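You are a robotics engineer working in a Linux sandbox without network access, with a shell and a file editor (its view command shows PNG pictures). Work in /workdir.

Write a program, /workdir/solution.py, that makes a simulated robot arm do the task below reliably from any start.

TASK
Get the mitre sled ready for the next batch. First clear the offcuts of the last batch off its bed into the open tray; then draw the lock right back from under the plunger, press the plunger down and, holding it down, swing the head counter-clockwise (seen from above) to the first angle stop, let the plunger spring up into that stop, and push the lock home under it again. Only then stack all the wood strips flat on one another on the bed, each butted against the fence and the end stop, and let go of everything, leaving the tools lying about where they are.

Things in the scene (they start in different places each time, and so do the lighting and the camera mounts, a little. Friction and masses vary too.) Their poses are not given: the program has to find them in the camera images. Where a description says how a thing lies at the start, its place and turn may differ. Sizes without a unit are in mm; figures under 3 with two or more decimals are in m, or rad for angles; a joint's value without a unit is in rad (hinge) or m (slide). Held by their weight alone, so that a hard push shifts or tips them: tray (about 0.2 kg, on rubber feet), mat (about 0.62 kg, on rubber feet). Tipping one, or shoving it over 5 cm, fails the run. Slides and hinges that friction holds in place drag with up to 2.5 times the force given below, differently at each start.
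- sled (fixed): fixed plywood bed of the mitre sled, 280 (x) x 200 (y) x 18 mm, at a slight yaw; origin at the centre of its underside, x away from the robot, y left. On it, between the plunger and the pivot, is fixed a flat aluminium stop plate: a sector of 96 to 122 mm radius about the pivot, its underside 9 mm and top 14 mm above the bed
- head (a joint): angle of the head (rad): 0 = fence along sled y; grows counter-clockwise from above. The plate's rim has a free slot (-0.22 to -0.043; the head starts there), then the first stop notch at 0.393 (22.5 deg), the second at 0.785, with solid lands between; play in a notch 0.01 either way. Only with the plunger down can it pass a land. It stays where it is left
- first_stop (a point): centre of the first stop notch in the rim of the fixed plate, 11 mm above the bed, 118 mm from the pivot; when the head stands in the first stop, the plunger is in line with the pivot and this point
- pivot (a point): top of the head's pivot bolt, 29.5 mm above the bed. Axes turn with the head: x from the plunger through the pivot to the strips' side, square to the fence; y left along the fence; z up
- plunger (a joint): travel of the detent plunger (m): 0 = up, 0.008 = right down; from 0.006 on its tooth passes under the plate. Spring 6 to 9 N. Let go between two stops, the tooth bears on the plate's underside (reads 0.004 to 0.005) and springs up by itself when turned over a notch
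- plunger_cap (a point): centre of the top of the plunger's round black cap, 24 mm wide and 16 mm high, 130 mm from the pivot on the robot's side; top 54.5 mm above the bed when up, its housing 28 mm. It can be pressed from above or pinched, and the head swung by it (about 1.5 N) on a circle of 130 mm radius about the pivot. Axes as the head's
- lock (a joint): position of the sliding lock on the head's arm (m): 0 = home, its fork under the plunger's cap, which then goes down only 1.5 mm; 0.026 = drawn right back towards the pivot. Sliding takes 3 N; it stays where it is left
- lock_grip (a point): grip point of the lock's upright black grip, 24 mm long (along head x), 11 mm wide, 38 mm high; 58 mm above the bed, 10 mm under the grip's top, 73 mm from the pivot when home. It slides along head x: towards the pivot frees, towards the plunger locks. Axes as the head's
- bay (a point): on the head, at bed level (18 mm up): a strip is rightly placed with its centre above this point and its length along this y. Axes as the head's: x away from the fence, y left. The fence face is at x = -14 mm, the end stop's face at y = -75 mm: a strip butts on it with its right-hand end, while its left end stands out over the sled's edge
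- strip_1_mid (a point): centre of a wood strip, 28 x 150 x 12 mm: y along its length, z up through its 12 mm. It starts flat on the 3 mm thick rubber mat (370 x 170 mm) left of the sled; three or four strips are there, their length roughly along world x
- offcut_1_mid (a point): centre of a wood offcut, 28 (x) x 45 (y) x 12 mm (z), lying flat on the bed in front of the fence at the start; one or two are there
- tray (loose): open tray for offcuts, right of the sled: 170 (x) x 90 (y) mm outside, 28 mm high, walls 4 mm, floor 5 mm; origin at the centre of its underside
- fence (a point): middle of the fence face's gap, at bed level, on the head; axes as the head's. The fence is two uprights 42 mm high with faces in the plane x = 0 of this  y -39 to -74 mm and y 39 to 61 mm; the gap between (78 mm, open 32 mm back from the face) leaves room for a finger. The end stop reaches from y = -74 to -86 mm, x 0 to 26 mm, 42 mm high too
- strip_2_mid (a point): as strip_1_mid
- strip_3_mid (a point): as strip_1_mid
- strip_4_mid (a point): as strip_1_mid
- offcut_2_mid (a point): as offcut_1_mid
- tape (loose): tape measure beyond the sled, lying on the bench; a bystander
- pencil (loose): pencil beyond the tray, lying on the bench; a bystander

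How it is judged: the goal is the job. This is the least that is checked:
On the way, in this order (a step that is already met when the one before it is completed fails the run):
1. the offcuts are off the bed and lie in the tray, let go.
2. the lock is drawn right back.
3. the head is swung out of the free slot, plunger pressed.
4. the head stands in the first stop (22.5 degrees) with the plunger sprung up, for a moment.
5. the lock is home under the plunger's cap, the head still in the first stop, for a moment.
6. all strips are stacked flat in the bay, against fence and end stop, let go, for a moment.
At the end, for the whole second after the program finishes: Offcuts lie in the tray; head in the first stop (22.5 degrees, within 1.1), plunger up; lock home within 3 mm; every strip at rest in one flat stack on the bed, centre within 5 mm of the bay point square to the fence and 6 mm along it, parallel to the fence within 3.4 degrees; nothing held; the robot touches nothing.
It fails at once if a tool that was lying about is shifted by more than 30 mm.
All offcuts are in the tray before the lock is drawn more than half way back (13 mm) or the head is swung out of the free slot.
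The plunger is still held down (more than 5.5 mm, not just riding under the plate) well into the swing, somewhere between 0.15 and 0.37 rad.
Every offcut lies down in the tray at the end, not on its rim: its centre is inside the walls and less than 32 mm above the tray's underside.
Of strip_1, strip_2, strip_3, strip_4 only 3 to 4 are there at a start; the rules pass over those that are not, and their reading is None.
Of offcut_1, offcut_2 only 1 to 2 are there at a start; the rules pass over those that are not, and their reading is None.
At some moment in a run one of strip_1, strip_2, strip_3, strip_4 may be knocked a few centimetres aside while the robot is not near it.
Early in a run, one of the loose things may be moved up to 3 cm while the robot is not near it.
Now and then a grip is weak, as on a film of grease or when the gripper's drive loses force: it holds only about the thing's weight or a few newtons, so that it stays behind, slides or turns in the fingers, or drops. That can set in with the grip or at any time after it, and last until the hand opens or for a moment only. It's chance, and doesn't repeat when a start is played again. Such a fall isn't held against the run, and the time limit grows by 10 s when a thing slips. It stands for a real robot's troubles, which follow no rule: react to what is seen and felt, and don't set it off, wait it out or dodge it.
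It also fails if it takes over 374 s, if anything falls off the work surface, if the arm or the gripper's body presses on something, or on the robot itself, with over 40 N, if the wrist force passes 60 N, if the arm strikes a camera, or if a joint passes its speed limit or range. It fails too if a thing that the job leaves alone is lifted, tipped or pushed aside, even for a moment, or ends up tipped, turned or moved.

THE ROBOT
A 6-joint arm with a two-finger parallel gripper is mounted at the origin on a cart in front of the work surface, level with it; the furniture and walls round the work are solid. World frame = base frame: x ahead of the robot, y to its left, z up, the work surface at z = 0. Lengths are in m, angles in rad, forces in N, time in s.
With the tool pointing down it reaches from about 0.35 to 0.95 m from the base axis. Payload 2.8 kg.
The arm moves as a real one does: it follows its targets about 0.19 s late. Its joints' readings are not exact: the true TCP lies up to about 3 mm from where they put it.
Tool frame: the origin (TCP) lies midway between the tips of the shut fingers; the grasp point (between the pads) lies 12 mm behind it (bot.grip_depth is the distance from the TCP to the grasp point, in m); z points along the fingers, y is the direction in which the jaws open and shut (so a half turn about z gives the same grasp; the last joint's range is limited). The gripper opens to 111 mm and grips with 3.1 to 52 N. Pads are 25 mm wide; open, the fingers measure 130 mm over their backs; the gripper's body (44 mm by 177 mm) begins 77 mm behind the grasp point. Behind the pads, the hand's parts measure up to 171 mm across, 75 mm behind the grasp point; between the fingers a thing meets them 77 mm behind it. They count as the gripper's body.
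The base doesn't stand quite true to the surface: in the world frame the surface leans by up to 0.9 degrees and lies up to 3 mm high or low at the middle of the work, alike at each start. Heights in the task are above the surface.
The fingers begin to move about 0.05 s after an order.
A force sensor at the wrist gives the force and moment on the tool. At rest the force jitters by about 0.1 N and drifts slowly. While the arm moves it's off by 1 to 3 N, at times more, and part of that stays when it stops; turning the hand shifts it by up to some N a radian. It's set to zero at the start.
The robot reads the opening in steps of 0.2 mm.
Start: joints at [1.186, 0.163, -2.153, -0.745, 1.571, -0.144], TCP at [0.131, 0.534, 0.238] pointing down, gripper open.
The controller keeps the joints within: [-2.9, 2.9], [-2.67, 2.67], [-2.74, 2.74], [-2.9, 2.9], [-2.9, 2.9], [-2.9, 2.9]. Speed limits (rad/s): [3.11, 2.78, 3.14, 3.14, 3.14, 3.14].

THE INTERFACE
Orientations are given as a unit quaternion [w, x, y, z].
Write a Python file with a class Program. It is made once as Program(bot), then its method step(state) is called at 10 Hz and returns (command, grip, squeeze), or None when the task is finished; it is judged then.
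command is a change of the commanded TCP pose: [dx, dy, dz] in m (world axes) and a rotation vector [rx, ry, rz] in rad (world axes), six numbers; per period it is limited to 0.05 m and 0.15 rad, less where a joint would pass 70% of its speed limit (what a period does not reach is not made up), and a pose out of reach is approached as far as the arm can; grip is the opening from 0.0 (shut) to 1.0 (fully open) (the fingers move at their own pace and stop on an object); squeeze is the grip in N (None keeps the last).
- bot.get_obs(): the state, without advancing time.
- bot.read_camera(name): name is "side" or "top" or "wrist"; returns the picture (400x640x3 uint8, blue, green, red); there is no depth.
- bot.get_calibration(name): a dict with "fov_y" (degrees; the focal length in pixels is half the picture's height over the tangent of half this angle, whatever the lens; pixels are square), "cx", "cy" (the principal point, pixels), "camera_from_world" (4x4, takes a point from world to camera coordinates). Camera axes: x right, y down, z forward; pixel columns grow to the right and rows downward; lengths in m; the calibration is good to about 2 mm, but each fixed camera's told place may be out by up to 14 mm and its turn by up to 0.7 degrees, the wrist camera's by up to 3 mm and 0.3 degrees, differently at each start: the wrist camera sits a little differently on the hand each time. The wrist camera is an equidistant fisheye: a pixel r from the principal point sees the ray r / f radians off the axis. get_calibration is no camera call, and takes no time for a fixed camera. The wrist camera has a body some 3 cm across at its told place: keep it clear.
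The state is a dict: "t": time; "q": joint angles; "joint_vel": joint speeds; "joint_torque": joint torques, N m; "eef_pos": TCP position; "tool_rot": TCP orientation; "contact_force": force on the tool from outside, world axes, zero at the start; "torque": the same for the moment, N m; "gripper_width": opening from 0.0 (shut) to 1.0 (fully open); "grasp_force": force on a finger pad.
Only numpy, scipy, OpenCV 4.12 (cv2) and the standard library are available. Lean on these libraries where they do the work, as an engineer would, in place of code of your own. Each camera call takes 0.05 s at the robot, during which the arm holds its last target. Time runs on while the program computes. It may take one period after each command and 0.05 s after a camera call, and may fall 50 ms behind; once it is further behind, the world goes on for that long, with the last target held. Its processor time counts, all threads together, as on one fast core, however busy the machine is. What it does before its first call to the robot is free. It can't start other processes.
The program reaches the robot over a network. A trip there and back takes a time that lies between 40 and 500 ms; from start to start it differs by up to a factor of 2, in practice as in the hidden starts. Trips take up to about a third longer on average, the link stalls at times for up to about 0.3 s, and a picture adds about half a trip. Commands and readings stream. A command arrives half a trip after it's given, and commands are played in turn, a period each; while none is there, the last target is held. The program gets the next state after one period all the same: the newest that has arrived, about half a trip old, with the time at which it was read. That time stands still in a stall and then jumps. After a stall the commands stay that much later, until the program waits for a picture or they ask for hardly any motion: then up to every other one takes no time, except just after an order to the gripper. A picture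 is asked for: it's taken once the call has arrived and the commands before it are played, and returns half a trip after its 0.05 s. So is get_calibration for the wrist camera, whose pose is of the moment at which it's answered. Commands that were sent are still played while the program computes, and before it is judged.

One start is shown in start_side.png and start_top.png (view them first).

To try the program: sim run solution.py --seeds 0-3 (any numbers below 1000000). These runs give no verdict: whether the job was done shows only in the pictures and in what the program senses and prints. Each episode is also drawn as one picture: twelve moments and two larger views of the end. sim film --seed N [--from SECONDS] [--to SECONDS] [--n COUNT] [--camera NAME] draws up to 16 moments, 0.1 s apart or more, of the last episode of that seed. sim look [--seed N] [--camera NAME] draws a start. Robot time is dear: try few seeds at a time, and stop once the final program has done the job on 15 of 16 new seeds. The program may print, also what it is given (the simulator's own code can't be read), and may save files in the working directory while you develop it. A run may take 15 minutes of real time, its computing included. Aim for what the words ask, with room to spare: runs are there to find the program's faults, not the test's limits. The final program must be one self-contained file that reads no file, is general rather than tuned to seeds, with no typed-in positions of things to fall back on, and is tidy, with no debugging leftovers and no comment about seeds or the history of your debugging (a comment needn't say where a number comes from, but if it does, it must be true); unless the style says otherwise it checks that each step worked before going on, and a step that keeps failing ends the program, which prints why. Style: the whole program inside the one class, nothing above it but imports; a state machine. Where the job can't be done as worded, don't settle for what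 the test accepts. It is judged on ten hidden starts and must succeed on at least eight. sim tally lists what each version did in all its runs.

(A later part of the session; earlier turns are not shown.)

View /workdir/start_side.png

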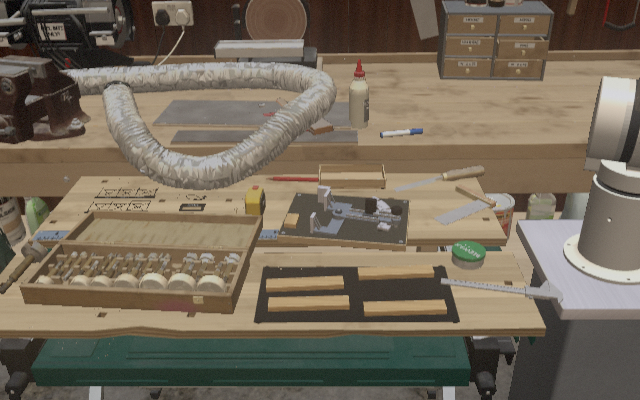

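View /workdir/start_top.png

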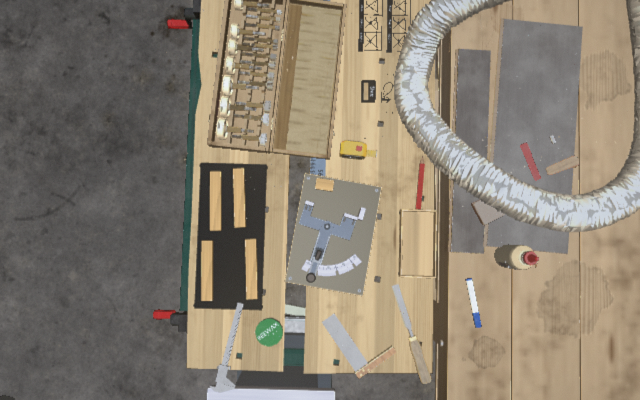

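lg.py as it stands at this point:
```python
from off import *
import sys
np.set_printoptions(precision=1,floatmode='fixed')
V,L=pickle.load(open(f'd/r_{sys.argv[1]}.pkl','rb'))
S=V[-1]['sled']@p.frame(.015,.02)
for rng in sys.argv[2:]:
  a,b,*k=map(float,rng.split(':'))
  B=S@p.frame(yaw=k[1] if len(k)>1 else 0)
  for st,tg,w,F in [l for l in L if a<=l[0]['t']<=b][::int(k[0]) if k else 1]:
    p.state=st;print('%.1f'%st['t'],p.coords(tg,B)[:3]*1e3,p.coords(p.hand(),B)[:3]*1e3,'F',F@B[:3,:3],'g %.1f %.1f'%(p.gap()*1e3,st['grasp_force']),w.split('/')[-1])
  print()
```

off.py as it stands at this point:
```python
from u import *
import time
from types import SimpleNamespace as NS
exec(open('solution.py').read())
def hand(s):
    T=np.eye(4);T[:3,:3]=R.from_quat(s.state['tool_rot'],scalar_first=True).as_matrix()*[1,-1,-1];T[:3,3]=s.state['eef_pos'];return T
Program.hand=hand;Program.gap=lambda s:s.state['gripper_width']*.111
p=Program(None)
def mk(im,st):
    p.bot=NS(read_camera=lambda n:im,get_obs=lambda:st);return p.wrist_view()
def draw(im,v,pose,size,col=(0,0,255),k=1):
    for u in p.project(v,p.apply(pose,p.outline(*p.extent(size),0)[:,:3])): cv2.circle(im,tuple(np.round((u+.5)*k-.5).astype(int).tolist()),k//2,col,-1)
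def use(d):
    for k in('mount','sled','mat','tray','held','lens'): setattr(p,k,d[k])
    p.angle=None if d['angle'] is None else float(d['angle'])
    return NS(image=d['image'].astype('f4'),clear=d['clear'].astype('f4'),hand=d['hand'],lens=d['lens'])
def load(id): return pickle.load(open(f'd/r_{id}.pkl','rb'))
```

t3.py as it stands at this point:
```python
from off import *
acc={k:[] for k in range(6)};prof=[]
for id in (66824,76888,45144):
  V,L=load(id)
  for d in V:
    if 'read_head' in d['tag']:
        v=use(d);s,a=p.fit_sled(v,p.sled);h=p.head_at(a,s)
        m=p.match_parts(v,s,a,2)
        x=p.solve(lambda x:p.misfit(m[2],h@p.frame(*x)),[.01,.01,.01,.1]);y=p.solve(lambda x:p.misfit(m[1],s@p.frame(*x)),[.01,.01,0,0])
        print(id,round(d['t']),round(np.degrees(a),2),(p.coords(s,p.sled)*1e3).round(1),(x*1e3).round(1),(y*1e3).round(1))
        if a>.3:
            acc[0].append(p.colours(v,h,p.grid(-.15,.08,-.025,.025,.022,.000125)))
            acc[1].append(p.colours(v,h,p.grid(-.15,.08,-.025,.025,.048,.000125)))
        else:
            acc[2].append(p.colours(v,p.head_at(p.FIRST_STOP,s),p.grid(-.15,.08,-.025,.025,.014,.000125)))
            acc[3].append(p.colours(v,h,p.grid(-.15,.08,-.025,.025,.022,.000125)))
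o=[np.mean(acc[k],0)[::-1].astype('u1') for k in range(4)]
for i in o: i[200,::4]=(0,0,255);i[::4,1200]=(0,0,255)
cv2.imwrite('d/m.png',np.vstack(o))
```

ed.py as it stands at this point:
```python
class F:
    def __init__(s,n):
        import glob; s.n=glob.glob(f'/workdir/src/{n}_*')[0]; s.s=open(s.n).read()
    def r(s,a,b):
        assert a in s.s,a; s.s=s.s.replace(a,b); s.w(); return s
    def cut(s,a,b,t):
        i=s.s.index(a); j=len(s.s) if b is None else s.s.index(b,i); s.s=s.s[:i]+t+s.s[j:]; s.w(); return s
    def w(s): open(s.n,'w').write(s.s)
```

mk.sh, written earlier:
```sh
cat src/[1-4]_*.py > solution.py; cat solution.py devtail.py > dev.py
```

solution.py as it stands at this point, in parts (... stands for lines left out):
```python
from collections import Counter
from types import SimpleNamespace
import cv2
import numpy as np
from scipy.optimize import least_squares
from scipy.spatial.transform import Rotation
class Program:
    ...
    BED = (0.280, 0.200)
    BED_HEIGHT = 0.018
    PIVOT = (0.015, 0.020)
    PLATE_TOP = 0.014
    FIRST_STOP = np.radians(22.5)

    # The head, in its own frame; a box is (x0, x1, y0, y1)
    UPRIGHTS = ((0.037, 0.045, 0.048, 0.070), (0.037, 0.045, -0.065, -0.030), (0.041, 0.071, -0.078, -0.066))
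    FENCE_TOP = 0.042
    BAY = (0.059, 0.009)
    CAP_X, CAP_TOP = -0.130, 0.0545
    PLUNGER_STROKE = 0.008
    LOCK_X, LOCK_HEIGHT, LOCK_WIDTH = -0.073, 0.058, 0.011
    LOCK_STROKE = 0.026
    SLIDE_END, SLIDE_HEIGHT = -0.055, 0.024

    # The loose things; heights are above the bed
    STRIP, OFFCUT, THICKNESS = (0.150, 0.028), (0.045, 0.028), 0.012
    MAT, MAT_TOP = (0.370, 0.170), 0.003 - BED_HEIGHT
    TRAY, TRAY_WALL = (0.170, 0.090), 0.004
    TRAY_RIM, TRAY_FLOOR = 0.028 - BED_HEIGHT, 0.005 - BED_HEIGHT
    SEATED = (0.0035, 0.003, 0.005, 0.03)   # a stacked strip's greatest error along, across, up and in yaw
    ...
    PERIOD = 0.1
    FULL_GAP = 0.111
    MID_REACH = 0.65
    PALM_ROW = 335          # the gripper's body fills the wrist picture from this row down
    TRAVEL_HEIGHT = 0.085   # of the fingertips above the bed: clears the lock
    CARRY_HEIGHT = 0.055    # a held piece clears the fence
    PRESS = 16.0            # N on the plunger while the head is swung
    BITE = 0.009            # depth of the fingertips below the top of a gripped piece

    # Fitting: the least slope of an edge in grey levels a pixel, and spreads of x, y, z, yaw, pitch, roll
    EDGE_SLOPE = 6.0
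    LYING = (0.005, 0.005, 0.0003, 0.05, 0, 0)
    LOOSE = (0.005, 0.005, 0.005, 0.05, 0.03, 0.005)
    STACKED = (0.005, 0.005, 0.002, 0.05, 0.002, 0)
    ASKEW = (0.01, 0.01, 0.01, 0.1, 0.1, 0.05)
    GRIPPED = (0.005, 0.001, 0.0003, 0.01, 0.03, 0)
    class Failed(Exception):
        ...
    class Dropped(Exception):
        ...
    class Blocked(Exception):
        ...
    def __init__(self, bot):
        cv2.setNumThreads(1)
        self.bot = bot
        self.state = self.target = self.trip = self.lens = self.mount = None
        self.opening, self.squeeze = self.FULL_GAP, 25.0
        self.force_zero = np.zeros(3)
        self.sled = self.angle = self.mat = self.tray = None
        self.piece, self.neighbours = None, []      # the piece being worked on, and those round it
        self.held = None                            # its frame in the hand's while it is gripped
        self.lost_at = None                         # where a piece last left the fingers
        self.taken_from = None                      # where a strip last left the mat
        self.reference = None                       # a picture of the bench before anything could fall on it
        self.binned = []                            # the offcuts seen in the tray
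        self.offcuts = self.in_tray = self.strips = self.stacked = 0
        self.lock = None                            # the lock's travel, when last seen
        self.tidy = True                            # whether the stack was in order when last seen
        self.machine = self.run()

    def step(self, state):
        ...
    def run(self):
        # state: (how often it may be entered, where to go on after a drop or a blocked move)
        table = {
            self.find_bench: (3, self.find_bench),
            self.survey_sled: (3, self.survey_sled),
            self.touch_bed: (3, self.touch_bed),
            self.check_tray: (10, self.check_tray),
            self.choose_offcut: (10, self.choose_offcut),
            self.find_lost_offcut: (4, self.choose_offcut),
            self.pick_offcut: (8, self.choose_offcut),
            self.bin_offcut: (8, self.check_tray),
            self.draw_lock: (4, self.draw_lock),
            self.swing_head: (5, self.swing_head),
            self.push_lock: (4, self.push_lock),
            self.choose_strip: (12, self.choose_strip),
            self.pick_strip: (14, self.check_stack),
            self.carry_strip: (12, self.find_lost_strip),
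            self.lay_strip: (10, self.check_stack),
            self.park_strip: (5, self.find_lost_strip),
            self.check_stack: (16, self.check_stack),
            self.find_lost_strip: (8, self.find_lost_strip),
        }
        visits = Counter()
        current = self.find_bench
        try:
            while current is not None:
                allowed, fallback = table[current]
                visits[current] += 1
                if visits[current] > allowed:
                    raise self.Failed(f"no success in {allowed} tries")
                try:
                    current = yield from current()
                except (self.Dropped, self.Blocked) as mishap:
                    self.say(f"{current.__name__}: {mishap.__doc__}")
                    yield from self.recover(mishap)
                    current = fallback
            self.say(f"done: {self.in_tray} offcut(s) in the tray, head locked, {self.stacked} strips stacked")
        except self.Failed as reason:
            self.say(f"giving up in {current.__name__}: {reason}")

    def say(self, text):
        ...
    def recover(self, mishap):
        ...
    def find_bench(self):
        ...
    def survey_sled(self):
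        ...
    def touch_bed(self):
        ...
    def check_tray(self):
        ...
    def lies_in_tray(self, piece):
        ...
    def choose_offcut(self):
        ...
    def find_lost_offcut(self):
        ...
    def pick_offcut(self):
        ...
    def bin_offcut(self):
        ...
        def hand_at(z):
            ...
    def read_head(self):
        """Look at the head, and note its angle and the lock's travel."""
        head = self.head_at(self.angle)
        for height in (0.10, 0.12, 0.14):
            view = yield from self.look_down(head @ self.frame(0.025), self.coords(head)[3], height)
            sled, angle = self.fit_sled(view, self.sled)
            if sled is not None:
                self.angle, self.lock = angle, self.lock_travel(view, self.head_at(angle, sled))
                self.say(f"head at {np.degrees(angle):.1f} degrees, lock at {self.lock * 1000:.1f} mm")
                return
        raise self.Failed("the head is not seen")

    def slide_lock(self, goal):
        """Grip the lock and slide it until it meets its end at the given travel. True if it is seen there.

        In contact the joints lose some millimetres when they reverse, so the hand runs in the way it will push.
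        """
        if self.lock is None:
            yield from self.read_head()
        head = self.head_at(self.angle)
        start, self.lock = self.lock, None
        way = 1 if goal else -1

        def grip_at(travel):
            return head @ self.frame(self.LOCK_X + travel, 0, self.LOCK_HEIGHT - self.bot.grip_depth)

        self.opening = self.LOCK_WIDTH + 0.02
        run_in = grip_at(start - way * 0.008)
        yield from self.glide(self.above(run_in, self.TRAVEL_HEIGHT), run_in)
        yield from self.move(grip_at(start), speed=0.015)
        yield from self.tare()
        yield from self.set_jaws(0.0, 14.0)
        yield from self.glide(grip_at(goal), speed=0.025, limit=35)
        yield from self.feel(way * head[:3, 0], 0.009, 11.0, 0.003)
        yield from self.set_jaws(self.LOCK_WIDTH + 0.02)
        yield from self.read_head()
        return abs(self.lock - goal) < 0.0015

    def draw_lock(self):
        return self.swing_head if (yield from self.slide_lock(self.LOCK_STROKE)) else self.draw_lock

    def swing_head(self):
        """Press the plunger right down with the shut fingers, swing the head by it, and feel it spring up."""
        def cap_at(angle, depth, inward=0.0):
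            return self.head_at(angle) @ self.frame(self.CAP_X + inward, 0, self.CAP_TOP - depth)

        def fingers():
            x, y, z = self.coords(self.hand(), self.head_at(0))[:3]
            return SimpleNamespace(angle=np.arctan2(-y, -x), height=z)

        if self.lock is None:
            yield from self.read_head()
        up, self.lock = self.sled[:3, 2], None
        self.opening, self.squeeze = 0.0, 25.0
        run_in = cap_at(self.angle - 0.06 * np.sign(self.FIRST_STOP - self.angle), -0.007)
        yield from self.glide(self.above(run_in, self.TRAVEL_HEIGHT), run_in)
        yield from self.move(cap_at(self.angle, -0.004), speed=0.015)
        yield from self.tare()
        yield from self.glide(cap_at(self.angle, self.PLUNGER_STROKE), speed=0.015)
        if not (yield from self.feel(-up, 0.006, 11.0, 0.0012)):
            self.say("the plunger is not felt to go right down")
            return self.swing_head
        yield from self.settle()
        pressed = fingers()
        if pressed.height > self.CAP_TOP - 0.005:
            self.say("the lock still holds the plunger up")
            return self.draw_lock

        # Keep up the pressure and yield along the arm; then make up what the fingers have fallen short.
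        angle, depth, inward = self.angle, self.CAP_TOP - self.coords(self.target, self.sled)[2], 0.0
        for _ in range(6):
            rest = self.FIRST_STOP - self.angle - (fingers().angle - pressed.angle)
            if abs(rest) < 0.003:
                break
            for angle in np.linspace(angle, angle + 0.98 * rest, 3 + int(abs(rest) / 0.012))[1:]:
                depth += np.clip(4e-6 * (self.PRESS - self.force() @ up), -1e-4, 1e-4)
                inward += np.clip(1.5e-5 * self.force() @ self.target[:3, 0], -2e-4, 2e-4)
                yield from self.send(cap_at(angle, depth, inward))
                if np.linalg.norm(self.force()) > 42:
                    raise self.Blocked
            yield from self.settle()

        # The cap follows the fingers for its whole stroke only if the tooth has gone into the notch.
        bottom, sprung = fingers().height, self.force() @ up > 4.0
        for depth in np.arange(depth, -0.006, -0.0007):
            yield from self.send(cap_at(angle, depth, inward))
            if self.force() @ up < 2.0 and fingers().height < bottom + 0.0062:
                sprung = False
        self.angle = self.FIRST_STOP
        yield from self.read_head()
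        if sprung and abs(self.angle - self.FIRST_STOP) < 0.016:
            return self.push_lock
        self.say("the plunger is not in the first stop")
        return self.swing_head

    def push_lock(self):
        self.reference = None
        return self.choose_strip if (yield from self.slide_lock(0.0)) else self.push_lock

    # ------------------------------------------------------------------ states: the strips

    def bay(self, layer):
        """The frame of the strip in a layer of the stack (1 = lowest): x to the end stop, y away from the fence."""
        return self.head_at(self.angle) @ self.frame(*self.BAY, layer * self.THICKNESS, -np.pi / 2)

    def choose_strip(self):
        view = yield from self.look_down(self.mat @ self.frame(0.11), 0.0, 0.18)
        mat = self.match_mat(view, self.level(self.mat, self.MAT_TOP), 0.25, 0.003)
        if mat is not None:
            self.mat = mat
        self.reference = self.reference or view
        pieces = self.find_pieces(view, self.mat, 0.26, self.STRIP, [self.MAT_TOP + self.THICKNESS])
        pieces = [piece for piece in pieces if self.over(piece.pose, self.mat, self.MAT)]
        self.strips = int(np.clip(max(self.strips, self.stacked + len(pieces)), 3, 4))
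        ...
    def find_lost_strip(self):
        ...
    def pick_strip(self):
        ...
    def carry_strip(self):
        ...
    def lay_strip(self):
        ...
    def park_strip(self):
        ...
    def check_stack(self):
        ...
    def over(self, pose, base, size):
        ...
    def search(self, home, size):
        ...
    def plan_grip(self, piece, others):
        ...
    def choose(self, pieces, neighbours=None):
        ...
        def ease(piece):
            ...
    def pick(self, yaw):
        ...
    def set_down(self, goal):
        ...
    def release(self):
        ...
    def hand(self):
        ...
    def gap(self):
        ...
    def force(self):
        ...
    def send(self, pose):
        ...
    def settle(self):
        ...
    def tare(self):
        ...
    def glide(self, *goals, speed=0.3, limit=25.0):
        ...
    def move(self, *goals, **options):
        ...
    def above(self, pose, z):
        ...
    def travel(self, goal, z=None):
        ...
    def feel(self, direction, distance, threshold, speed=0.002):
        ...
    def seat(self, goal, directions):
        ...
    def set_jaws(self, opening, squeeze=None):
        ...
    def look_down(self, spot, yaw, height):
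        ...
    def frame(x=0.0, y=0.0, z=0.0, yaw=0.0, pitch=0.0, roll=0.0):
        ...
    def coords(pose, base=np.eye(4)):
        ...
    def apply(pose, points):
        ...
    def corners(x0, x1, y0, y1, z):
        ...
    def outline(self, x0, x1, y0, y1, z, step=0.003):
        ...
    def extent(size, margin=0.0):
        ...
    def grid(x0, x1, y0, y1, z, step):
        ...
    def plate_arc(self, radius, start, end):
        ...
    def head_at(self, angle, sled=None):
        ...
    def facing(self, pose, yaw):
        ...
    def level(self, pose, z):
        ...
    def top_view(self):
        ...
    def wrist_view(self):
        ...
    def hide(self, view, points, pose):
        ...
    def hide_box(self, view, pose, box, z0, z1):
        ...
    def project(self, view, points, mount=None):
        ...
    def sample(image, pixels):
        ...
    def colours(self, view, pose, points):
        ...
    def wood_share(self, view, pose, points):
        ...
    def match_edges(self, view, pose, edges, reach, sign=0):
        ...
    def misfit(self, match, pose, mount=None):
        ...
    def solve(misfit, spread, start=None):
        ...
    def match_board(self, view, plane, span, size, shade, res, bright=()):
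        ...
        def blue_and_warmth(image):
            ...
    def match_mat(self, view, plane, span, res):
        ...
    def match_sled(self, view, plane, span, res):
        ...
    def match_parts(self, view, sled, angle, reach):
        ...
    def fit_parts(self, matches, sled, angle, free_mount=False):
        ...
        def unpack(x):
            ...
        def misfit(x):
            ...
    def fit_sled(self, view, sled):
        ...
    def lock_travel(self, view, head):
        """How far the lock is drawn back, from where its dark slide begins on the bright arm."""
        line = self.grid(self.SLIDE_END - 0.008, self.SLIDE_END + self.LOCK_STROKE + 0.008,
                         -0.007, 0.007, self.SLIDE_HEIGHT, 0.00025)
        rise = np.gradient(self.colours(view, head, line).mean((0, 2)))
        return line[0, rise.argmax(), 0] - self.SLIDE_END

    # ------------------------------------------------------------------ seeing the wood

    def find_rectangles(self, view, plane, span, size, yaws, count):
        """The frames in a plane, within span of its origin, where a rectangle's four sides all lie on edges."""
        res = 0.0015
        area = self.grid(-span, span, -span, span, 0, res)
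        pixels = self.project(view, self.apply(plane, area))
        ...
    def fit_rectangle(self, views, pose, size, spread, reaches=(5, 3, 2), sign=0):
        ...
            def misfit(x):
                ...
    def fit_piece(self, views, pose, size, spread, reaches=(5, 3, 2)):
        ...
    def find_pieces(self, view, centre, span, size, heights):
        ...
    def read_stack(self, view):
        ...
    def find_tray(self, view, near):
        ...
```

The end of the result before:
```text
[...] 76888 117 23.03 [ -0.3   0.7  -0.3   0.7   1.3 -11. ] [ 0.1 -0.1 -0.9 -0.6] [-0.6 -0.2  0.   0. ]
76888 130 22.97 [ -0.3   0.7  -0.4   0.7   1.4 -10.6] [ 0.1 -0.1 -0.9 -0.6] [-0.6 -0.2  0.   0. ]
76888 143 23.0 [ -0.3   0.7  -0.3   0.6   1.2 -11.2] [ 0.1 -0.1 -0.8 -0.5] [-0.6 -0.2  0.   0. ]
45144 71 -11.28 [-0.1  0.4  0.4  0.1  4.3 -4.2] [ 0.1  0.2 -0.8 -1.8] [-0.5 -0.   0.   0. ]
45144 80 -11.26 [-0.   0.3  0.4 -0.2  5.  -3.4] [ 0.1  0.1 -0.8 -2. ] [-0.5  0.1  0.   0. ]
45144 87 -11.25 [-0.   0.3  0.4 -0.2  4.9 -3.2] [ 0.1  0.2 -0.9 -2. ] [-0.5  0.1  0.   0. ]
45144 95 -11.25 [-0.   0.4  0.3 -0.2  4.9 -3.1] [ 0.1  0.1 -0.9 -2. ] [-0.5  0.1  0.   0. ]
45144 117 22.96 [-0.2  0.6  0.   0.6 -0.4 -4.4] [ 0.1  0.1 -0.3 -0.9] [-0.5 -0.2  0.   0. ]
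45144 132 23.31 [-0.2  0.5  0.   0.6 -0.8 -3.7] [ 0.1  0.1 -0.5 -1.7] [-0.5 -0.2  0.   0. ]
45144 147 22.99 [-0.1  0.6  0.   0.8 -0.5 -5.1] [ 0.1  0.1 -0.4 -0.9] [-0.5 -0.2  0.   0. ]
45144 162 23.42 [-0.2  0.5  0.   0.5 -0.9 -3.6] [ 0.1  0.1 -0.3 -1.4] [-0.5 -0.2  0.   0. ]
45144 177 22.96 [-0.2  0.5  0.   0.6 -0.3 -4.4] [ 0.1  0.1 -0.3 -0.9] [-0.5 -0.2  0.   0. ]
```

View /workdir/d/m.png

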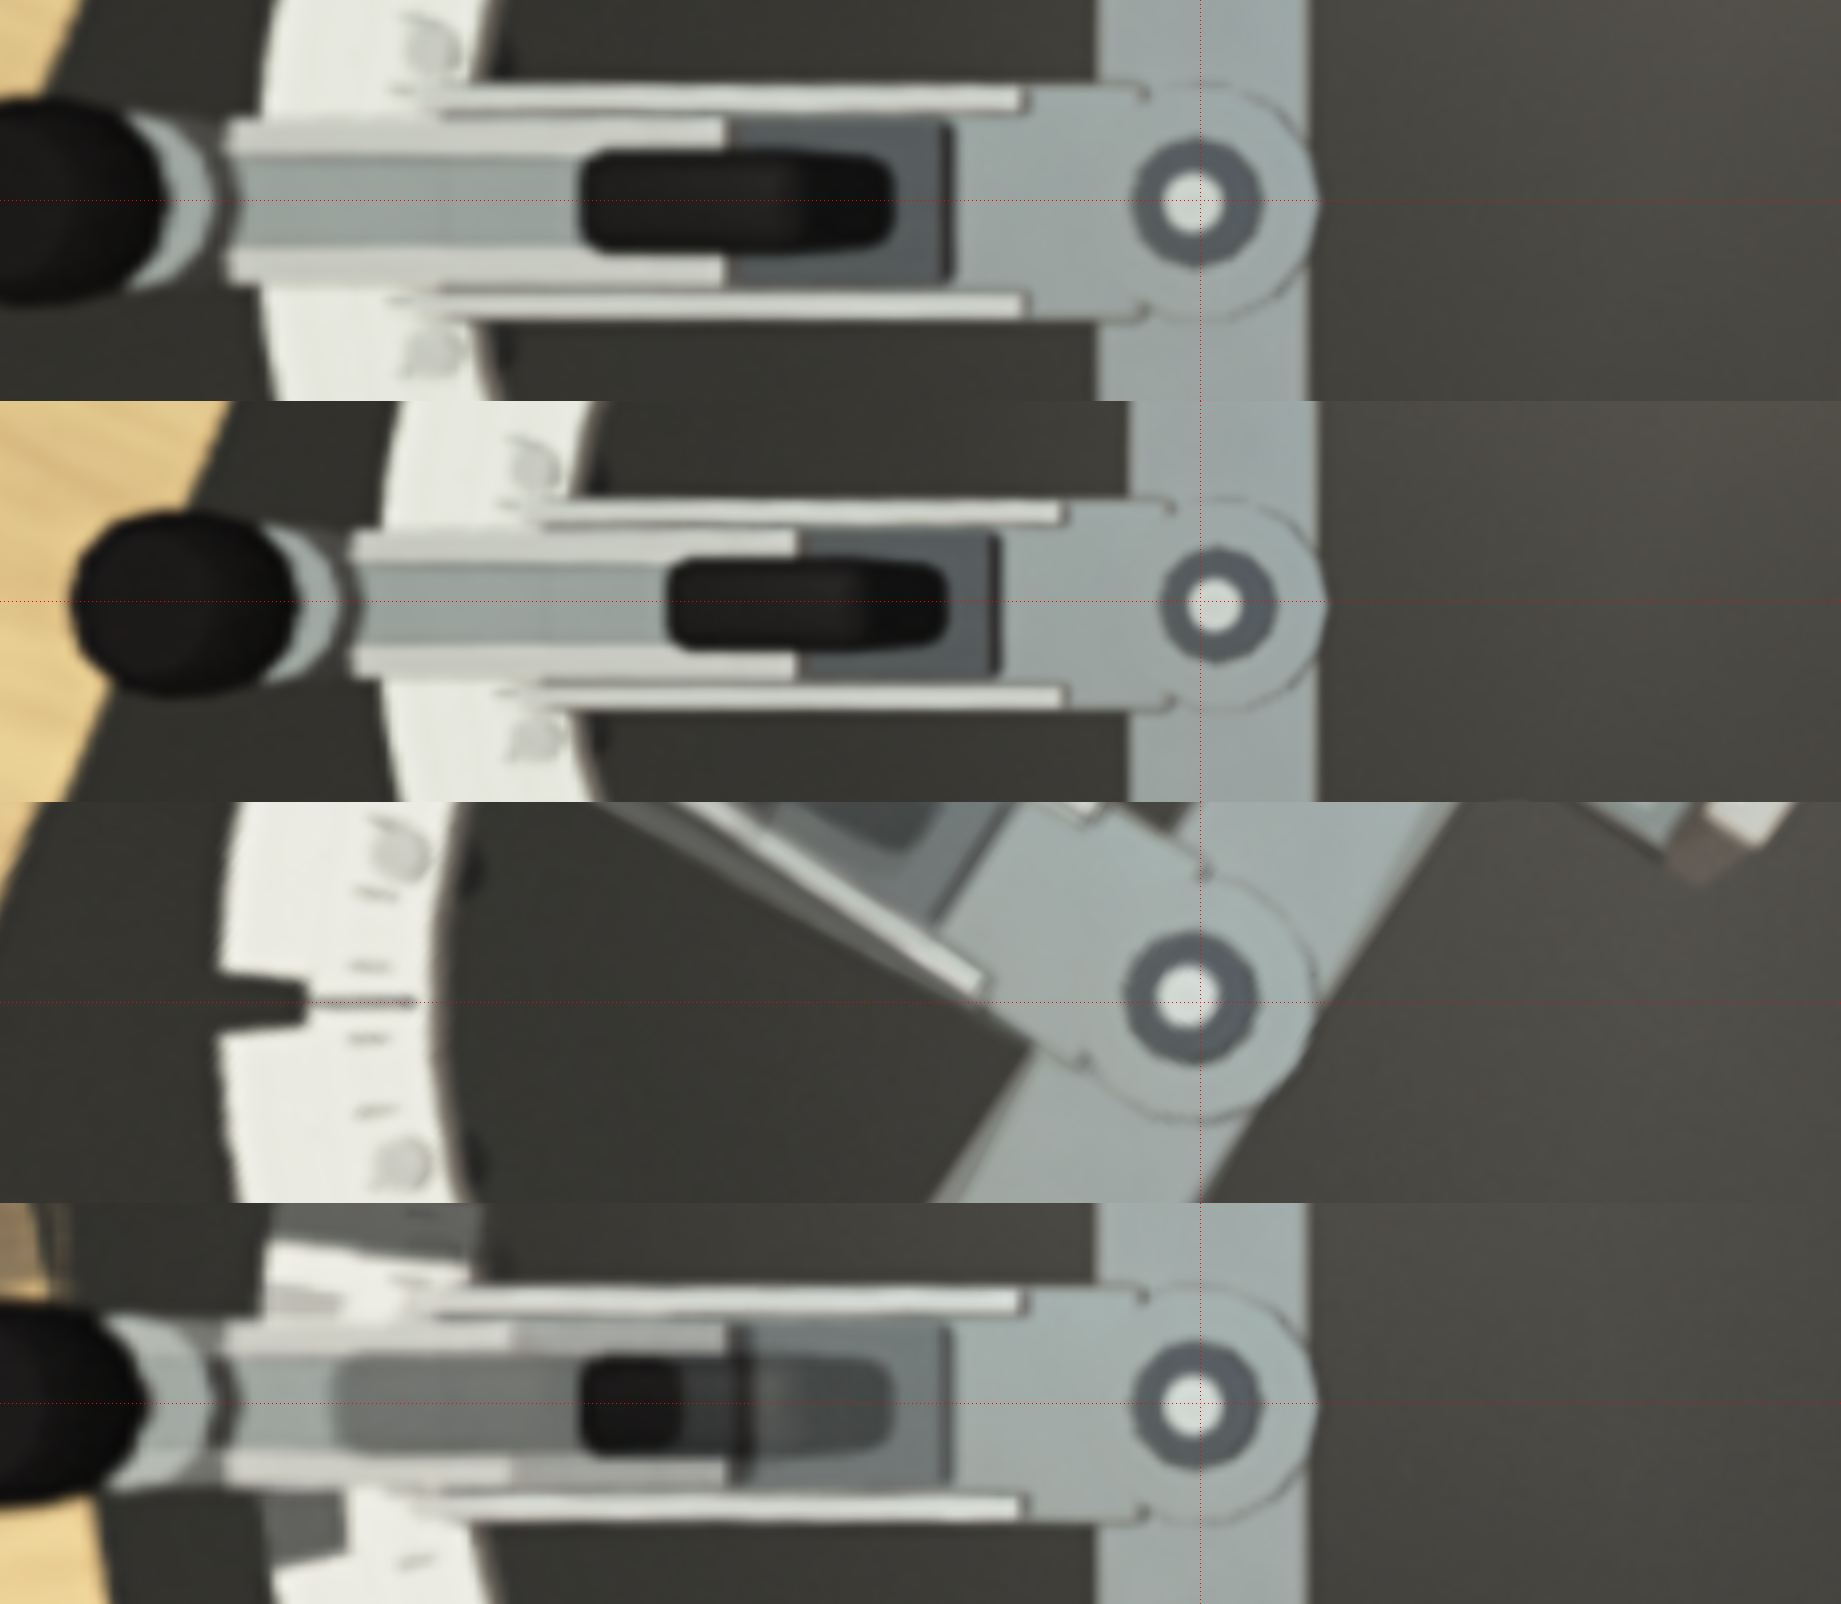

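```bash
cd /workdir; python3 lg.py 45144 100.5:108:3:.1; cat > t3.py <<'E'
from off import *
for id in (66824,76888,45144):
  V,L=load(id)
  for d in [d for d in V if 'read_head' in d['tag']][:5]:
        v=use(d);s,a=p.fit_sled(v,p.sled);h=p.head_at(a,s)
        tr=np.arange(-.004,.0101,.00025);y=np.linspace(-.002,.002,5)
        P=np.stack(np.broadcast_arrays(-.142,y[:,None],.0545-tr),-1)
        pr=p.colours(v,h,P).mean((0,2));p.SLIDE_HEIGHT=.021;p.SLIDE_END=-.0565
        print(id,round(np.degrees(a),2),tr[np.gradient(pr).argmin()].round(4),pr[::6].round(),round(p.lock_travel(v,h),5))
E
python3 t3.py
```

```text
100.5 [-124.3   38.0   44.5] [-123.4   37.9   46.0] F [-11.1   5.9  15.7] g 0.4 8.0 settle
100.8 [-124.3   38.0   44.5] [-123.3   37.7   46.0] F [-15.6   7.0  22.2] g 0.4 11.1 settle
101.1 [-124.3   38.0   44.5] [-123.2   37.7   45.9] F [-17.0   7.7  24.4] g 0.4 12.2 settle
101.4 [-126.1   33.9   44.6] [-123.2   37.7   45.9] F [-17.1   7.5  24.3] g 0.4 12.2 swing_head
101.7 [-127.8   29.7   44.7] [-123.3   37.7   45.9] F [-17.1   7.6  24.2] g 0.4 12.2 swing_head
102.0 [-129.3   25.5   44.7] [-124.2   35.5   45.9] F [-9.5  5.4 19.0] g 0.4 9.5 swing_head
102.3 [-130.1   21.1   44.7] [-125.8   31.4   46.1] F [2.2 2.4 8.3] g 0.4 4.2 swing_head
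102.6 [-130.6   16.6   44.6] [-127.1   26.2   46.5] F [3.1 1.0 7.9] g 0.4 4.1 swing_head
102.9 [-131.0   12.2   44.5] [-127.9   21.5   47.0] F [0.7 2.4 8.1] g 0.4 4.0 swing_head
103.2 [-131.5    7.7   44.4] [-128.4   17.4   47.5] F [-1.8  3.0  8.1] g 0.4 4.1 swing_head
103.5 [-131.8    3.3   44.3] [-128.8   13.4   47.4] F [-1.9  2.7  7.5] g 0.4 3.9 swing_head
103.8 [-131.9   -1.2   44.2] [-129.3    8.3   47.5] F [-1.5  2.8  7.9] g 0.4 3.9 swing_head
104.1 [-131.9   -5.7   44.1] [-129.5    3.5   47.6] F [-1.4  3.4  7.1] g 0.4 3.8 swing_head
104.4 [-131.7  -10.2   44.0] [-129.6   -0.6   47.7] F [-1.3  2.6  7.9] g 0.4 3.8 swing_head
104.7 [-131.3  -14.6   43.9] [-129.5   -5.5   47.5] F [-1.3  3.1  8.0] g 0.4 4.0 swing_head
105.0 [-130.7  -19.1   43.8] [-129.3   -9.9   47.4] F [0.7 2.2 7.8] g 0.4 3.8 swing_head
105.3 [-129.9  -23.5   43.7] [-128.9  -14.5   47.4] F [1.7 2.3 7.4] g 0.4 3.8 swing_head
105.6 [-128.9  -27.9   43.6] [-128.3  -19.2   47.3] F [1.8 3.3 8.0] g 0.4 3.9 swing_head
105.9 [-127.7  -32.2   43.5] [-127.5  -23.7   47.3] F [2.3 2.8 7.8] g 0.4 4.0 swing_head
106.2 [-126.5  -36.5   43.4] [-126.7  -27.6   47.1] F [1.4 3.4 8.4] g 0.4 4.0 swing_head
106.5 [-126.5  -36.5   43.4] [-125.5  -32.5   47.0] F [2.0 3.3 8.1] g 0.4 4.1 settle
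106.8 [-126.5  -36.5   43.4] [-124.3  -36.8   47.0] F [2.1 3.5 8.1] g 0.4 4.1 settle
107.1 [-126.6  -36.1   43.3] [-123.9  -38.1   47.0] F [2.1 3.6 8.0] g 0.4 4.1 swing_head
107.4 [-126.6  -35.7   43.3] [-123.9  -38.1   46.9] F [1.7 3.2 8.2] g 0.4 4.1 settle
107.7 [-126.6  -35.7   43.3] [-123.9  -38.2   46.9] F [2.1 3.2 7.9] g 0.4 4.1 settle

66824 -6.32 0.003 [183. 182. 183. 182. 152.  74.  28.  24.  26.  27.] 0.00075
66824 -6.37 0.0035 [184. 184. 184. 182. 149.  68.  26.  25.  27.  27.] 0.02575
66824 22.27 0.0065 [180. 181. 179. 178. 177. 177. 175. 139.  59.  22.] 0.02575
66824 22.81 0.0068 [180. 180. 179. 179. 179. 179. 182. 147.  54.  20.] 0.026
66824 22.96 0.0075 [181. 180. 179. 178. 178. 180. 184. 154.  52.  20.] 0.026
76888 -11.03 0.0035 [196. 195. 196. 195. 164.  91.  34.  29.  31.  31.] 0.0
76888 -10.64 0.0038 [196. 196. 197. 196. 172. 101.  36.  31.  33.  33.] 0.026
76888 21.88 0.007 [190. 191. 192. 193. 192. 193. 194. 164.  75.  31.] 0.02625
76888 23.04 0.0075 [193. 192. 191. 190. 189. 190. 190. 159.  73.  32.] 0.02575
76888 23.03 0.008 [194. 192. 191. 190. 189. 191. 193. 166.  73.  31.] 0.02575
45144 -11.28 0.0035 [174. 176. 177. 176. 144.  74.  23.  19.  23.  24.] 0.0
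45144 -11.26 0.0038 [175. 177. 179. 178. 148.  78.  23.  20.  23.  23.] 0.025
45144 -11.25 0.0033 [175. 177. 179. 178. 145.  73.  23.  21.  23.  23.] 0.025
45144 -11.25 0.0035 [176. 177. 179. 178. 148.  80.  23.  20.  22.  24.] 0.025
45144 22.96 0.0078 [185. 185. 185. 184. 183. 183. 184. 157.  65.  21.] 0.02575
```

```bash
cd /workdir; cat > t4.py <<'E'
from off import *
import copy,sys
for id in sys.argv[1:]:
  V,L=load(id)
  for n in (3,4):
    vs=[];M=[]
    for d in V[:n]:
        v=use(d);p.mount=V[0]['mount'];s,a=p.fit_sled(v,p.match_sled(v,V[0]['sled'],.21,.002)) if len(vs)<3 else p.fit_sled(v,s)
        if s is None: break
        vs.append(v);M.append(p.match_parts(v,s,a,2))
    if s is None: continue
    H=[v.hand.copy() for v in vs]
    for sp in (0,.001):
      def mis(x):
        bed=s@p.frame(*x[:6]);m=p.frame(*x[7:13])@p.mount;l=p.frame(0,0,0,0,*x[13:])[:3,:3]
        for v,h in zip(vs,H): v.hand=h.copy();v.hand[:3,:3]=l@h[:3,:3]
        return np.concatenate([p.misfit(k,q,m) for ms in M for k,q in zip(ms,(bed,bed,p.head_at(a+x[6],bed)))])
      x=p.solve(mis,[.005]*3+[.02,.003,.003,.02]+[.0005]*3+[.0006]*3+[sp]*2)
      print(id,n,(p.coords(s@p.frame(*x[:6]))*1e3).round(1),(x[7:]*1e3).round(1),np.abs(mis(x)).mean().round(3))
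E
python3 t4.py 66824 76888 45144
```

```text
66824 3 [ 531.8 -162.7   14.  -170.1    9.    -8.3] [ 1.6  3.2  0.2  1.   0.4 -0.5  0.   0. ] 0.351
66824 3 [ 532.5 -162.    13.9 -166.6    6.4   -3.1] [ 1.5  3.3  0.2  4.5 -0.  -0.4 -3.9  4.8] 0.341
66824 4 [ 531.9 -162.4   13.6 -167.6    7.7  -10.6] [ 1.3  3.3 -0.5  3.8  1.4 -0.5  0.   0. ] 0.401
66824 4 [ 532.2 -162.6   13.6 -167.7    5.4  -10.8] [ 1.1  3.3 -0.5  3.9  1.7 -0.3 -2.5 -1.3] 0.397
76888 3 [ 555.2 -151.    15.5    9.1    7.6    2. ] [-0.8  1.9  0.2  1.  -1.6 -1.9  0.   0. ] 0.697
76888 3 [ 555.6 -151.4   15.6    8.2    4.1   -0.7] [-1.   2.2  0.2  0.2 -1.  -0.8 -3.6 -2.9] 0.69
76888 4 [ 555.1 -150.7   16.     8.7    5.6   -1.3] [-1.3  1.3  0.3  0.8 -0.1 -3.   0.   0. ] 0.667
76888 4 [ 555.9 -150.9   16.1    9.5    0.3   -1.9] [-1.4  1.5  0.3  1.5 -0.  -2.1 -5.6 -1.1] 0.659
45144 3 [ 540.9 -158.7   15.6   80.4    9.8   -6.2] [ 2.6  2.3  0.2 -0.8 -4.6 -2.   0.   0. ] 0.342
45144 3 [ 541.6 -158.3   15.6   81.2    6.2   -3.3] [ 2.7  2.6  0.2 -0.1 -5.  -1.3 -4.2  3.6] 0.332
45144 4 [ 540.9 -158.6   15.5   79.9    8.2   -7.8] [ 2.3  2.1 -0.1 -1.  -3.3 -2.4  0.   0. ] 0.381
45144 4 [ 541.8 -158.6   15.5   80.5    3.2   -7.1] [ 2.   2.4 -0.1 -0.2 -2.8 -1.6 -6.   0.5] 0.374
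```

```bash
cd /workdir; python3 - <<'E'
from ed import F
F(1).r("SLIDE_END, SLIDE_HEIGHT = -0.055, 0.024","SLIDE_END, SLIDE_HEIGHT = -0.0565, 0.021").r("CAP_X, CAP_TOP = -0.130, 0.0545","CAP_X, CAP_WIDTH = -0.130, 0.024\n    CAP_TOP, CAP_SHOULDER = 0.0545, 0.051").r("BITE = 0.009 ","BITE = 0.0085")
F(4).r('''    # ------------------------------------------------------------------ seeing the wood''','''    def plunger_travel(self, view, head):
        """How far the plunger is down, from the far outline of its black cap as seen from over the pivot."""
        travel = np.arange(-0.004, self.PLUNGER_STROKE, 0.00025)
        across = np.linspace(-0.002, 0.002, 5)[:, None]
        line = np.dstack(np.broadcast_arrays(self.CAP_X - self.CAP_WIDTH / 2, across, self.CAP_SHOULDER - travel))
        return travel[np.gradient(self.colours(view, head, line).mean((0, 2))).argmin()]

    # ------------------------------------------------------------------ seeing the wood''')
s=F(2)
s.r('''"""Look at the head, and note its angle and the lock's travel."""''','''"""Look at the head, and note its angle and the travel of lock and plunger."""''')
s.cut("                self.angle, self.lock = angle,","                return\n",'''                head = self.head_at(angle, sled)
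                self.angle, self.lock, self.plunger = angle, self.lock_travel(view, head), self.plunger_travel(view, head)
                self.say(f"head at {np.degrees(angle):.2f} degrees, lock at {self.lock * 1000:.1f} mm, "
                         f"plunger at {self.plunger * 1000:.1f} mm")
''')
s.r("self.lock = None                            # the lock's travel, when last seen","self.lock = self.plunger = None             # their travel; the lock's is None when a look is due")
s.r("swing the head by it, and feel it spring up.","swing the head to the stop by it, and let it up.")
s.cut("        # Keep up the pressure","    def push_lock",'''        # Keep up the pressure and yield along the arm; then make up what the fingers have fallen short.
        angle, depth, inward = self.angle, self.CAP_TOP - self.coords(self.target, self.sled)[2], 0.0
        deepest = depth + 0.003
        for _ in range(3):
            rest = self.FIRST_STOP - self.angle - (fingers().angle - pressed.angle)
            if way * rest < 0.002:
                break
            for angle in np.linspace(angle, angle + 0.98 * rest, 3 + int(abs(rest) / 0.01))[1:]:
                depth = min(deepest, depth + np.clip(1.3e-5 * (self.PRESS - self.force() @ up), -4e-5, 1.2e-4))
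                inward += np.clip(1e-5 * self.force() @ self.target[:3, 0], -1e-4, 1e-4)
                yield from self.send(cap_at(angle, depth, inward))
                if np.linalg.norm(self.force()) > 42:
                    raise self.Blocked
            yield from self.settle()
        yield from self.glide(cap_at(angle, -0.004, inward), speed=0.025)
        self.angle = self.FIRST_STOP
        return self.check_head

    def check_head(self):
        yield from self.read_head()
        error = abs(self.angle - self.FIRST_STOP)
        if self.plunger < 0.002 and error < 0.017:
            return self.push_lock
        return self.nudge_head if error < 0.04 else self.swing_head

    def nudge_head(self):
        """The tooth has caught on the notch's edge: ease the cap sideways until it is felt to have dropped in."""
        way, angle, self.lock = np.sign(self.FIRST_STOP - self.angle), self.angle, None
        slack = 0.005
        centred = self.FIRST_STOP + way * slack / -self.CAP_X
        self.opening = self.CAP_WIDTH + 2 * slack
        yield from self.travel(cap_at(angle, 0.014))
        yield from self.tare()
        for angle in angle + way * 0.0015 * np.arange(90):
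            yield from self.send(cap_at(angle, 0.014))
            if way * self.force() @ self.target[:3, 1] > 7.0 or way * (fingers().angle - centred) > -0.002:
                break
        yield from self.set_jaws(self.opening + 0.015)
        return self.check_head

''')
s.cut("        def cap_at","        if self.lock is None:\n            yield from self.read_head()\n        up","")
s.r("cap_at(","self.cap_at(").r("fingers()","self.fingers()")
s.r("    def swing_head",'''    def cap_at(self, angle, depth, inward=0.0):
        return self.head_at(angle) @ self.frame(self.CAP_X + inward, 0, self.CAP_TOP - depth)

    def fingers(self):
        """The head's angle at which the cap would be under the fingertips, and their height."""
        x, y, z = self.coords(self.hand(), self.head_at(0))[:3]
        return SimpleNamespace(angle=np.arctan2(-y, -x), height=z)

    def swing_head''')
s.r("up, self.lock = self.sled[:3, 2], None","up, way, self.lock = self.sled[:3, 2], np.sign(self.FIRST_STOP - self.angle), None").r("0.06 * np.sign(self.FIRST_STOP - self.angle)","0.06 * way")
s.r("            self.push_lock: (","            self.check_head: (10, self.check_head),\n            self.nudge_head: (6, self.check_head),\n            self.push_lock: (")
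s.r("abs(self.lock - goal) < 0.0015","abs(self.lock - goal) < 0.0016")
E
sh mk.sh; time sim run dev.py --seeds 0-2 | grep -v '^      >'
```

```text
seed 0: ran (212.76 s, 4.75 s of it while the program computed)
  peaks (forces smoothed over 0.04 s; joint_speed as a share of its limit): {'wrist_N': 32.22, 'joint_speed': 0.41}
  printed:
    ID 45144 trip 0.37
       sled [ 540.9 -158.7   17.9   79.3    9.9   -6.1] -0.194 mount [ 2.6  1.8  1.7 -0.4 -1.9 -4.6]
         26.9 pick (array([-0.2,  0.3, -0. ,  1. ,  0. ,  0. ]), 11.3, 1.0)
         48.4 pick (array([-1. ,  0.6,  0.2,  3.7,  0. ,  0. ]), 11.2, 1.0)
    [ 71.8 s] head at -11.21 degrees, lock at -0.2 mm, plunger at 0.5 mm
    [ 80.7 s] head at -11.14 degrees, lock at 25.3 mm, plunger at 0.3 mm
    [ 97.8 s] head at 22.89 degrees, lock at 25.8 mm, plunger at 3.5 mm
    [106.9 s] head at 22.47 degrees, lock at 25.8 mm, plunger at -0.5 mm
    [116.2 s] head at 22.37 degrees, lock at -0.5 mm, plunger at 0.0 mm
         122.2 pick (array([-2. , -0.4, -2.3, -3.8, 10.9, -0.3]), 1.3, 1.0)
         129.8 carry_strip (array([-0.7,  0.4, -1.9, -9.9, 19. ,  0. ]), 61.8, 1.0)
         141.1 read_stack (array([-1.4,  1.3, -0.3,  0.9,  2.3, -0. ]), 11.7, 0.93)
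         141.1 read_stack (array([ -1.4,   1.3, -12.2,   0.9,   2.1,  -0. ]), 11.8, 0.93)
         141.1 read_stack (array([ -1.5,   1.5, -22.4,   0.5,  10.2,  -0. ]), 13.6, 0.93)
    [141.1 s] 1 of 4 strips stacked
         147.1 pick (array([-0.1,  0.8,  0.3, -2.3, 12.9,  0.9]), 1.4, 1.0)
         154.6 carry_strip (array([ -0.6,   0.4,  -1.6, -11.4,  19.8,   0. ]), 62.4, 1.0)
         154.6 read_stack (array([-2.3,  0.3, -2. ,  3.6,  0.3, -0. ]), 10.0, 1.0)
         154.6 read_stack (array([ -2.2,   0.5, -13.7,   3.2,   0.2,  -0. ]), 10.3, 1.0)
         165.4 read_stack (array([-0.9, -0.5, -1. , -1.7, 35.2,  0. ]), 23.0, 0.93)
         165.4 read_stack (array([ -0.9,  -0.5, -13. ,  -1.7,  34.9,  -0. ]), 23.0, 0.93)
    [165.4 s] 2 of 4 strips stacked
         171.5 pick (array([ -0.2,   0.7,   1.1,   0.2, -12.8,   2.3]), 2.8, 1.0)
         178.8 carry_strip (array([ -0.9,   0.3,  -2.6, -10.3,  20.4,  -0. ]), 61.1, 1.0)
         178.8 read_stack (array([-2.2, -1.2, -2. ,  3.9,  0.3,  0. ]), 22.0, 1.0)
         188.3 read_stack (array([-1.2, -0.4, 11.1, -0.7, 18.3, -0. ]), 35.1, 0.93)
         188.3 read_stack (array([-1.2, -0.4, -0.9, -0.5, 16.7,  0. ]), 35.1, 0.93)
         188.3 read_stack (array([ -1.2,  -0.4, -12.8,  -0.4,  16.3,   0. ]), 35.2, 0.93)
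    [188.3 s] 3 of 4 strips stacked
         194.8 pick (array([ 0.1, -0.5,  6.3, 10.4, 55.2,  5. ]), 1.7, 0.93)
         202.7 carry_strip (array([ -0.6,   0.3,  -1.6, -11.6,  18.2,  -0. ]), 62.0, 1.0)
         202.7 read_stack (array([-2.2, -1.5, -2.4,  3.1,  0.2,  0. ]), 33.6, 1.0)
         211.1 read_stack (array([-1.5, -0.4, 24.1,  0.4,  0.8, -0. ]), 48.1, 0.86)
         211.1 read_stack (array([-1.1, -0.3, 12.7,  0.3,  1.6,  0. ]), 48.7, 1.0)
         211.1 read_stack (array([-1.1, -0.3,  0.6,  0.5,  2. , -0. ]), 48.6, 1.0)
    [211.1 s] 4 of 4 strips stacked
    [211.1 s] done: 2 offcut(s) in the tray, head locked, 4 strips stacked
seed 1: stopped at 268.20 s: the program stopped with an error, or used up its computing time (268.2 s, 13.26 s of it while the program computed)
  peaks (forces smoothed over 0.04 s; joint_speed as a share of its limit): {'wrist_N': 31.27, 'joint_speed': 0.43}
  printed:
    Traceback (most recent call last):
      File "/workdir/dev.py", line 1053, in step
        if r is None or (st['t']>370 and not hasattr(s,'dumped')): s.dumped=1; pickle.dump((s.V,s.L),open(f'd/r_{s.id}.pkl','wb'))
                                                                               ~~~~~~~~~~~^^^^^^^^^^^^^^^^^^^^^^^^^^^^^^^^^^^^^^^^
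    OSError: [Errno 27] File too large
    ID 76888 trip 0.24
    [  9.3 s] the wrist camera does not show the sled
    [ 15.9 s] the wrist camera does not show the sled
       sled [ 555.2 -151.2   17.6   10.1    9.     2.3] -0.186 mount [ 2.2 -1.2  1.6  3.2 -2.2 -2.1]
         37.7 pick (array([-0.3,  0.3,  0. ,  5.6,  0. ,  0. ]), 11.7, 1.0)
         57.0 pick (array([-1.1,  0.2,  0.2,  1.7,  0. ,  0. ]), 11.6, 1.0)
    [ 77.9 s] head at -11.08 degrees, lock at 0.3 mm, plunger at 0.5 mm
    [ 86.3 s] head at -10.68 degrees, lock at 25.3 mm, plunger at 0.0 mm
    [103.4 s] head at 21.97 degrees, lock at 25.8 mm, plunger at 3.3 mm
    [112.0 s] head at 22.72 degrees, lock at 25.5 mm, plunger at -0.7 mm
    [120.7 s] head at 22.57 degrees, lock at -0.7 mm, plunger at 0.3 mm
         126.0 pick (array([-0.8,  0.3, -1.4, -4.5, 21.5,  0.1]), -2.3, 1.0)
         133.1 carry_strip (array([-0.3,  0.2,  0. , -3.3,  6.3, -0. ]), 63.8, 1.0)
         142.6 read_stack (array([-1.1,  0.2,  0.2,  0.1,  0.1,  0. ]), 12.2, 1.0)
         142.6 read_stack (array([ -1.1,   0.2, -11.8,   0.1,   0.1,   0. ]), 12.2, 1.0)
    [142.6 s] 1 of 3 strips stacked
         147.8 pick (array([-0.5,  0.5,  0.4, -0.7, -8.9,  0.3]), -0.7, 1.0)
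         154.7 carry_strip (array([ -0.4,   0.4,  -0.5, -10.3,  26.3,  -0. ]), 63.5, 1.0)
         154.7 read_stack (array([-2.7, -0.4, -1.5, -3.6,  0.4,  0. ]), 10.5, 0.85)
         165.0 read_stack (array([ -2.1,   3.6,  15.6,   3. , -15.9,  -0. ]), 27.6, 1.0)
         165.0 read_stack (array([ -2.1,   3.5,   3.1,   5.8, -48.1,   0. ]), 27.1, 1.0)
    [165.0 s] a strip on the bed is out of place
         172.9 pick (array([ -0.3,   0.2,   6.2,   0.6, -63.8,  -0.6]), 30.0, 0.93)
         178.1 carry_strip (array([ -0.2,   0.5,  -4. , -23.8, 198.7,  -0. ]), 59.8, 1.0)
         178.1 read_stack (array([-3.2, -0.3, -1.9, -2.6,  0.2, -0. ]), 10.1, 0.78)
    [178.1 s] the strip is not held square by its middle: setting it down to grip it afresh
         183.3 read_stack (array([-1. ,  0.6,  0.9, -1.5,  0.8, -0. ]), 12.9, 0.86)
         183.3 read_stack (array([ -1. ,   0.6, -11.1,  -1.5,   0.7,  -0. ]), 12.9, 0.86)
    [183.3 s] a strip on the bed is out of place
         191.2 pick (array([-0.3, -0. , -1.8, -5.3, 37.9, -0.5]), 9.9, 1.0)
         196.3 carry_strip (array([ -0.2,  -0.2,   0.4,   2.3, -22.4,   0. ]), 64.0, 1.0)
         196.3 read_stack (array([-2.8, -0.3, -1.8, -3. ,  0.3,  0. ]), 10.2, 0.93)
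         196.3 read_stack (array([ -2.8,   0.2, -12. ,  -4.5,   0.2,  -0. ]), 12.0, 0.85)
         206.0 read_stack (array([-1.2,  0.4, 12.7, -1.8,  0.6, -0. ]), 24.7, 1.0)
         206.0 read_stack (array([-1.2,  0.4,  0.7, -1.7,  0.5,  0. ]), 24.7, 1.0)
         206.0 read_stack (array([ -1.2,   0.4, -11.3,  -1.7,   0.4,   0. ]), 24.7, 1.0)
    [206.0 s] 2 of 3 strips stacked
         216.1 read_stack (array([-0.9,  0.2, 11.6, -1.2,  0.5, -0. ]), 23.6, 1.0)
         216.1 read_stack (array([-0.9,  0.2, -0.2, -1.2,  0.5,  0. ]), 23.8, 1.0)
         216.1 read_stack (array([ -0.9,   0.2, -12.4,  -1.1,   0.3,   0. ]), 23.6, 1.0)
    [216.1 s] 2 of 3 strips stacked
         226.4 read_stack (array([-0.9,  0.2, 11.6, -1. ,  0.5, -0. ]), 23.6, 1.0)
         226.4 read_stack (array([-0.9,  0.2, -0.3, -1. ,  0.4, -0. ]), 23.7, 1.0)
         226.4 read_stack (array([ -0.9,   0.2, -12.4,  -1. ,   0.2,  -0. ]), 23.6, 1.0)
    [226.4 s] 2 of 3 strips stacked
         235.9 read_stack (array([-0.9,  0.1, 11.6, -1.4,  0.4,  0. ]), 23.6, 1.0)
         235.9 read_stack (array([-0.9,  0.2, -0.2, -1.3,  0.5,  0. ]), 23.8, 1.0)
         235.9 read_stack (array([ -0.9,   0.2, -12.4,  -1.3,   0.3,  -0. ]), 23.6, 1.0)
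    [235.9 s] 2 of 3 strips stacked
         245.6 read_stack (array([-0.9,  0.2, 11.6, -1.4,  0.5, -0. ]), 23.6, 1.0)
         245.6 read_stack (array([-0.9,  0.2, -0.3, -1.3,  0.5,  0. ]), 23.7, 1.0)
         245.6 read_stack (array([ -0.9,   0.2, -12.4,  -1.3,   0.2,   0. ]), 23.6, 1.0)
    [245.6 s] 2 of 3 strips stacked
         255.7 read_stack (array([-0.9,  0.2, 11.7, -1. ,  0.5, -0. ]), 23.7, 0.99)
         255.7 read_stack (array([-0.9,  0.2, -0.2, -0.9,  0.5, -0. ]), 23.8, 0.99)
         255.7 read_stack (array([ -0.9,   0.2, -12.3,  -0.9,   0.3,  -0. ]), 23.7, 0.99)
    [255.7 s] 2 of 3 strips stacked
         265.4 read_stack (array([-0.9,  0.2, 11.8, -1. ,  0.6,  0. ]), 23.8, 1.0)
         265.4 read_stack (array([-0.9,  0.2, -0.2, -1. ,  0.5,  0. ]), 23.8, 1.0)
         265.4 read_stack (array([ -0.9,   0.2, -12.2,  -1. ,   0.4,   0. ]), 23.8, 1.0)
    [265.4 s] 2 of 3 strips stacked
    [268.1 s] giving up in find_lost_strip: no success in 8 tries
seed 2: stopped at 128.34 s: the force at the wrist passed 60 N (128.34 s, 2.79 s of it while the program computed)
  peaks (forces smoothed over 0.04 s; joint_speed as a share of its limit): {'wrist_N': 61.46, 'joint_speed': 0.42}
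  printed:
    ID 66824 trip 0.39
       sled [ 531.9 -162.6   17.9 -169.5    8.9   -8.3] -0.111 mount [ 3.2  1.6  3.   1.4 -0.6  0.6]
         27.1 pick (array([-0. ,  0.4,  0.5,  0.2,  0. , -0. ]), 12.5, 1.0)
    [ 50.4 s] head at -6.34 degrees, lock at 1.0 mm, plunger at -0.2 mm
    [ 59.4 s] head at -6.34 degrees, lock at 26.0 mm, plunger at 0.0 mm
    [ 76.8 s] head at 21.86 degrees, lock at 25.8 mm, plunger at 3.8 mm
    [ 86.7 s] head at 22.70 degrees, lock at 25.8 mm, plunger at -1.0 mm
    [ 96.2 s] head at 22.69 degrees, lock at 0.0 mm, plunger at -0.7 mm
         102.4 pick (array([ -0.7,  -0.7,  -9.1, -22. , 128.1,   1.7]), 1.0, 1.0)
         110.1 carry_strip (array([-0.1,  0.5, -0.3, -7.8, 23.1, -0. ]), 63.7, 1.0)
         119.7 read_stack (array([-1.3, -0. ,  0.6, -2.1,  0.8, -0. ]), 12.6, 1.0)
         119.7 read_stack (array([ -1.3,  -0. , -11.3,  -2.1,   0.7,  -0. ]), 12.7, 1.0)
         119.7 read_stack (array([ -1.4,   0.1, -22.1,  -2.6,   2.1,   0. ]), 13.9, 1.0)
    [119.7 s] 1 of 3 strips stacked
         126.0 pick (array([  4.2,  -0.9,   9.9, -13.4, -37.3,   2. ]), -2.4, 1.0)
seed 0 drawn, picture: /workdir/pics/film_11_0.png
seed 1 drawn, picture: /workdir/pics/film_11_1.png
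seed 2 drawn, picture: /workdir/pics/film_11_2.png
3 run

real	6m7.808s
user	0m0.036s
sys	0m0.012s
```

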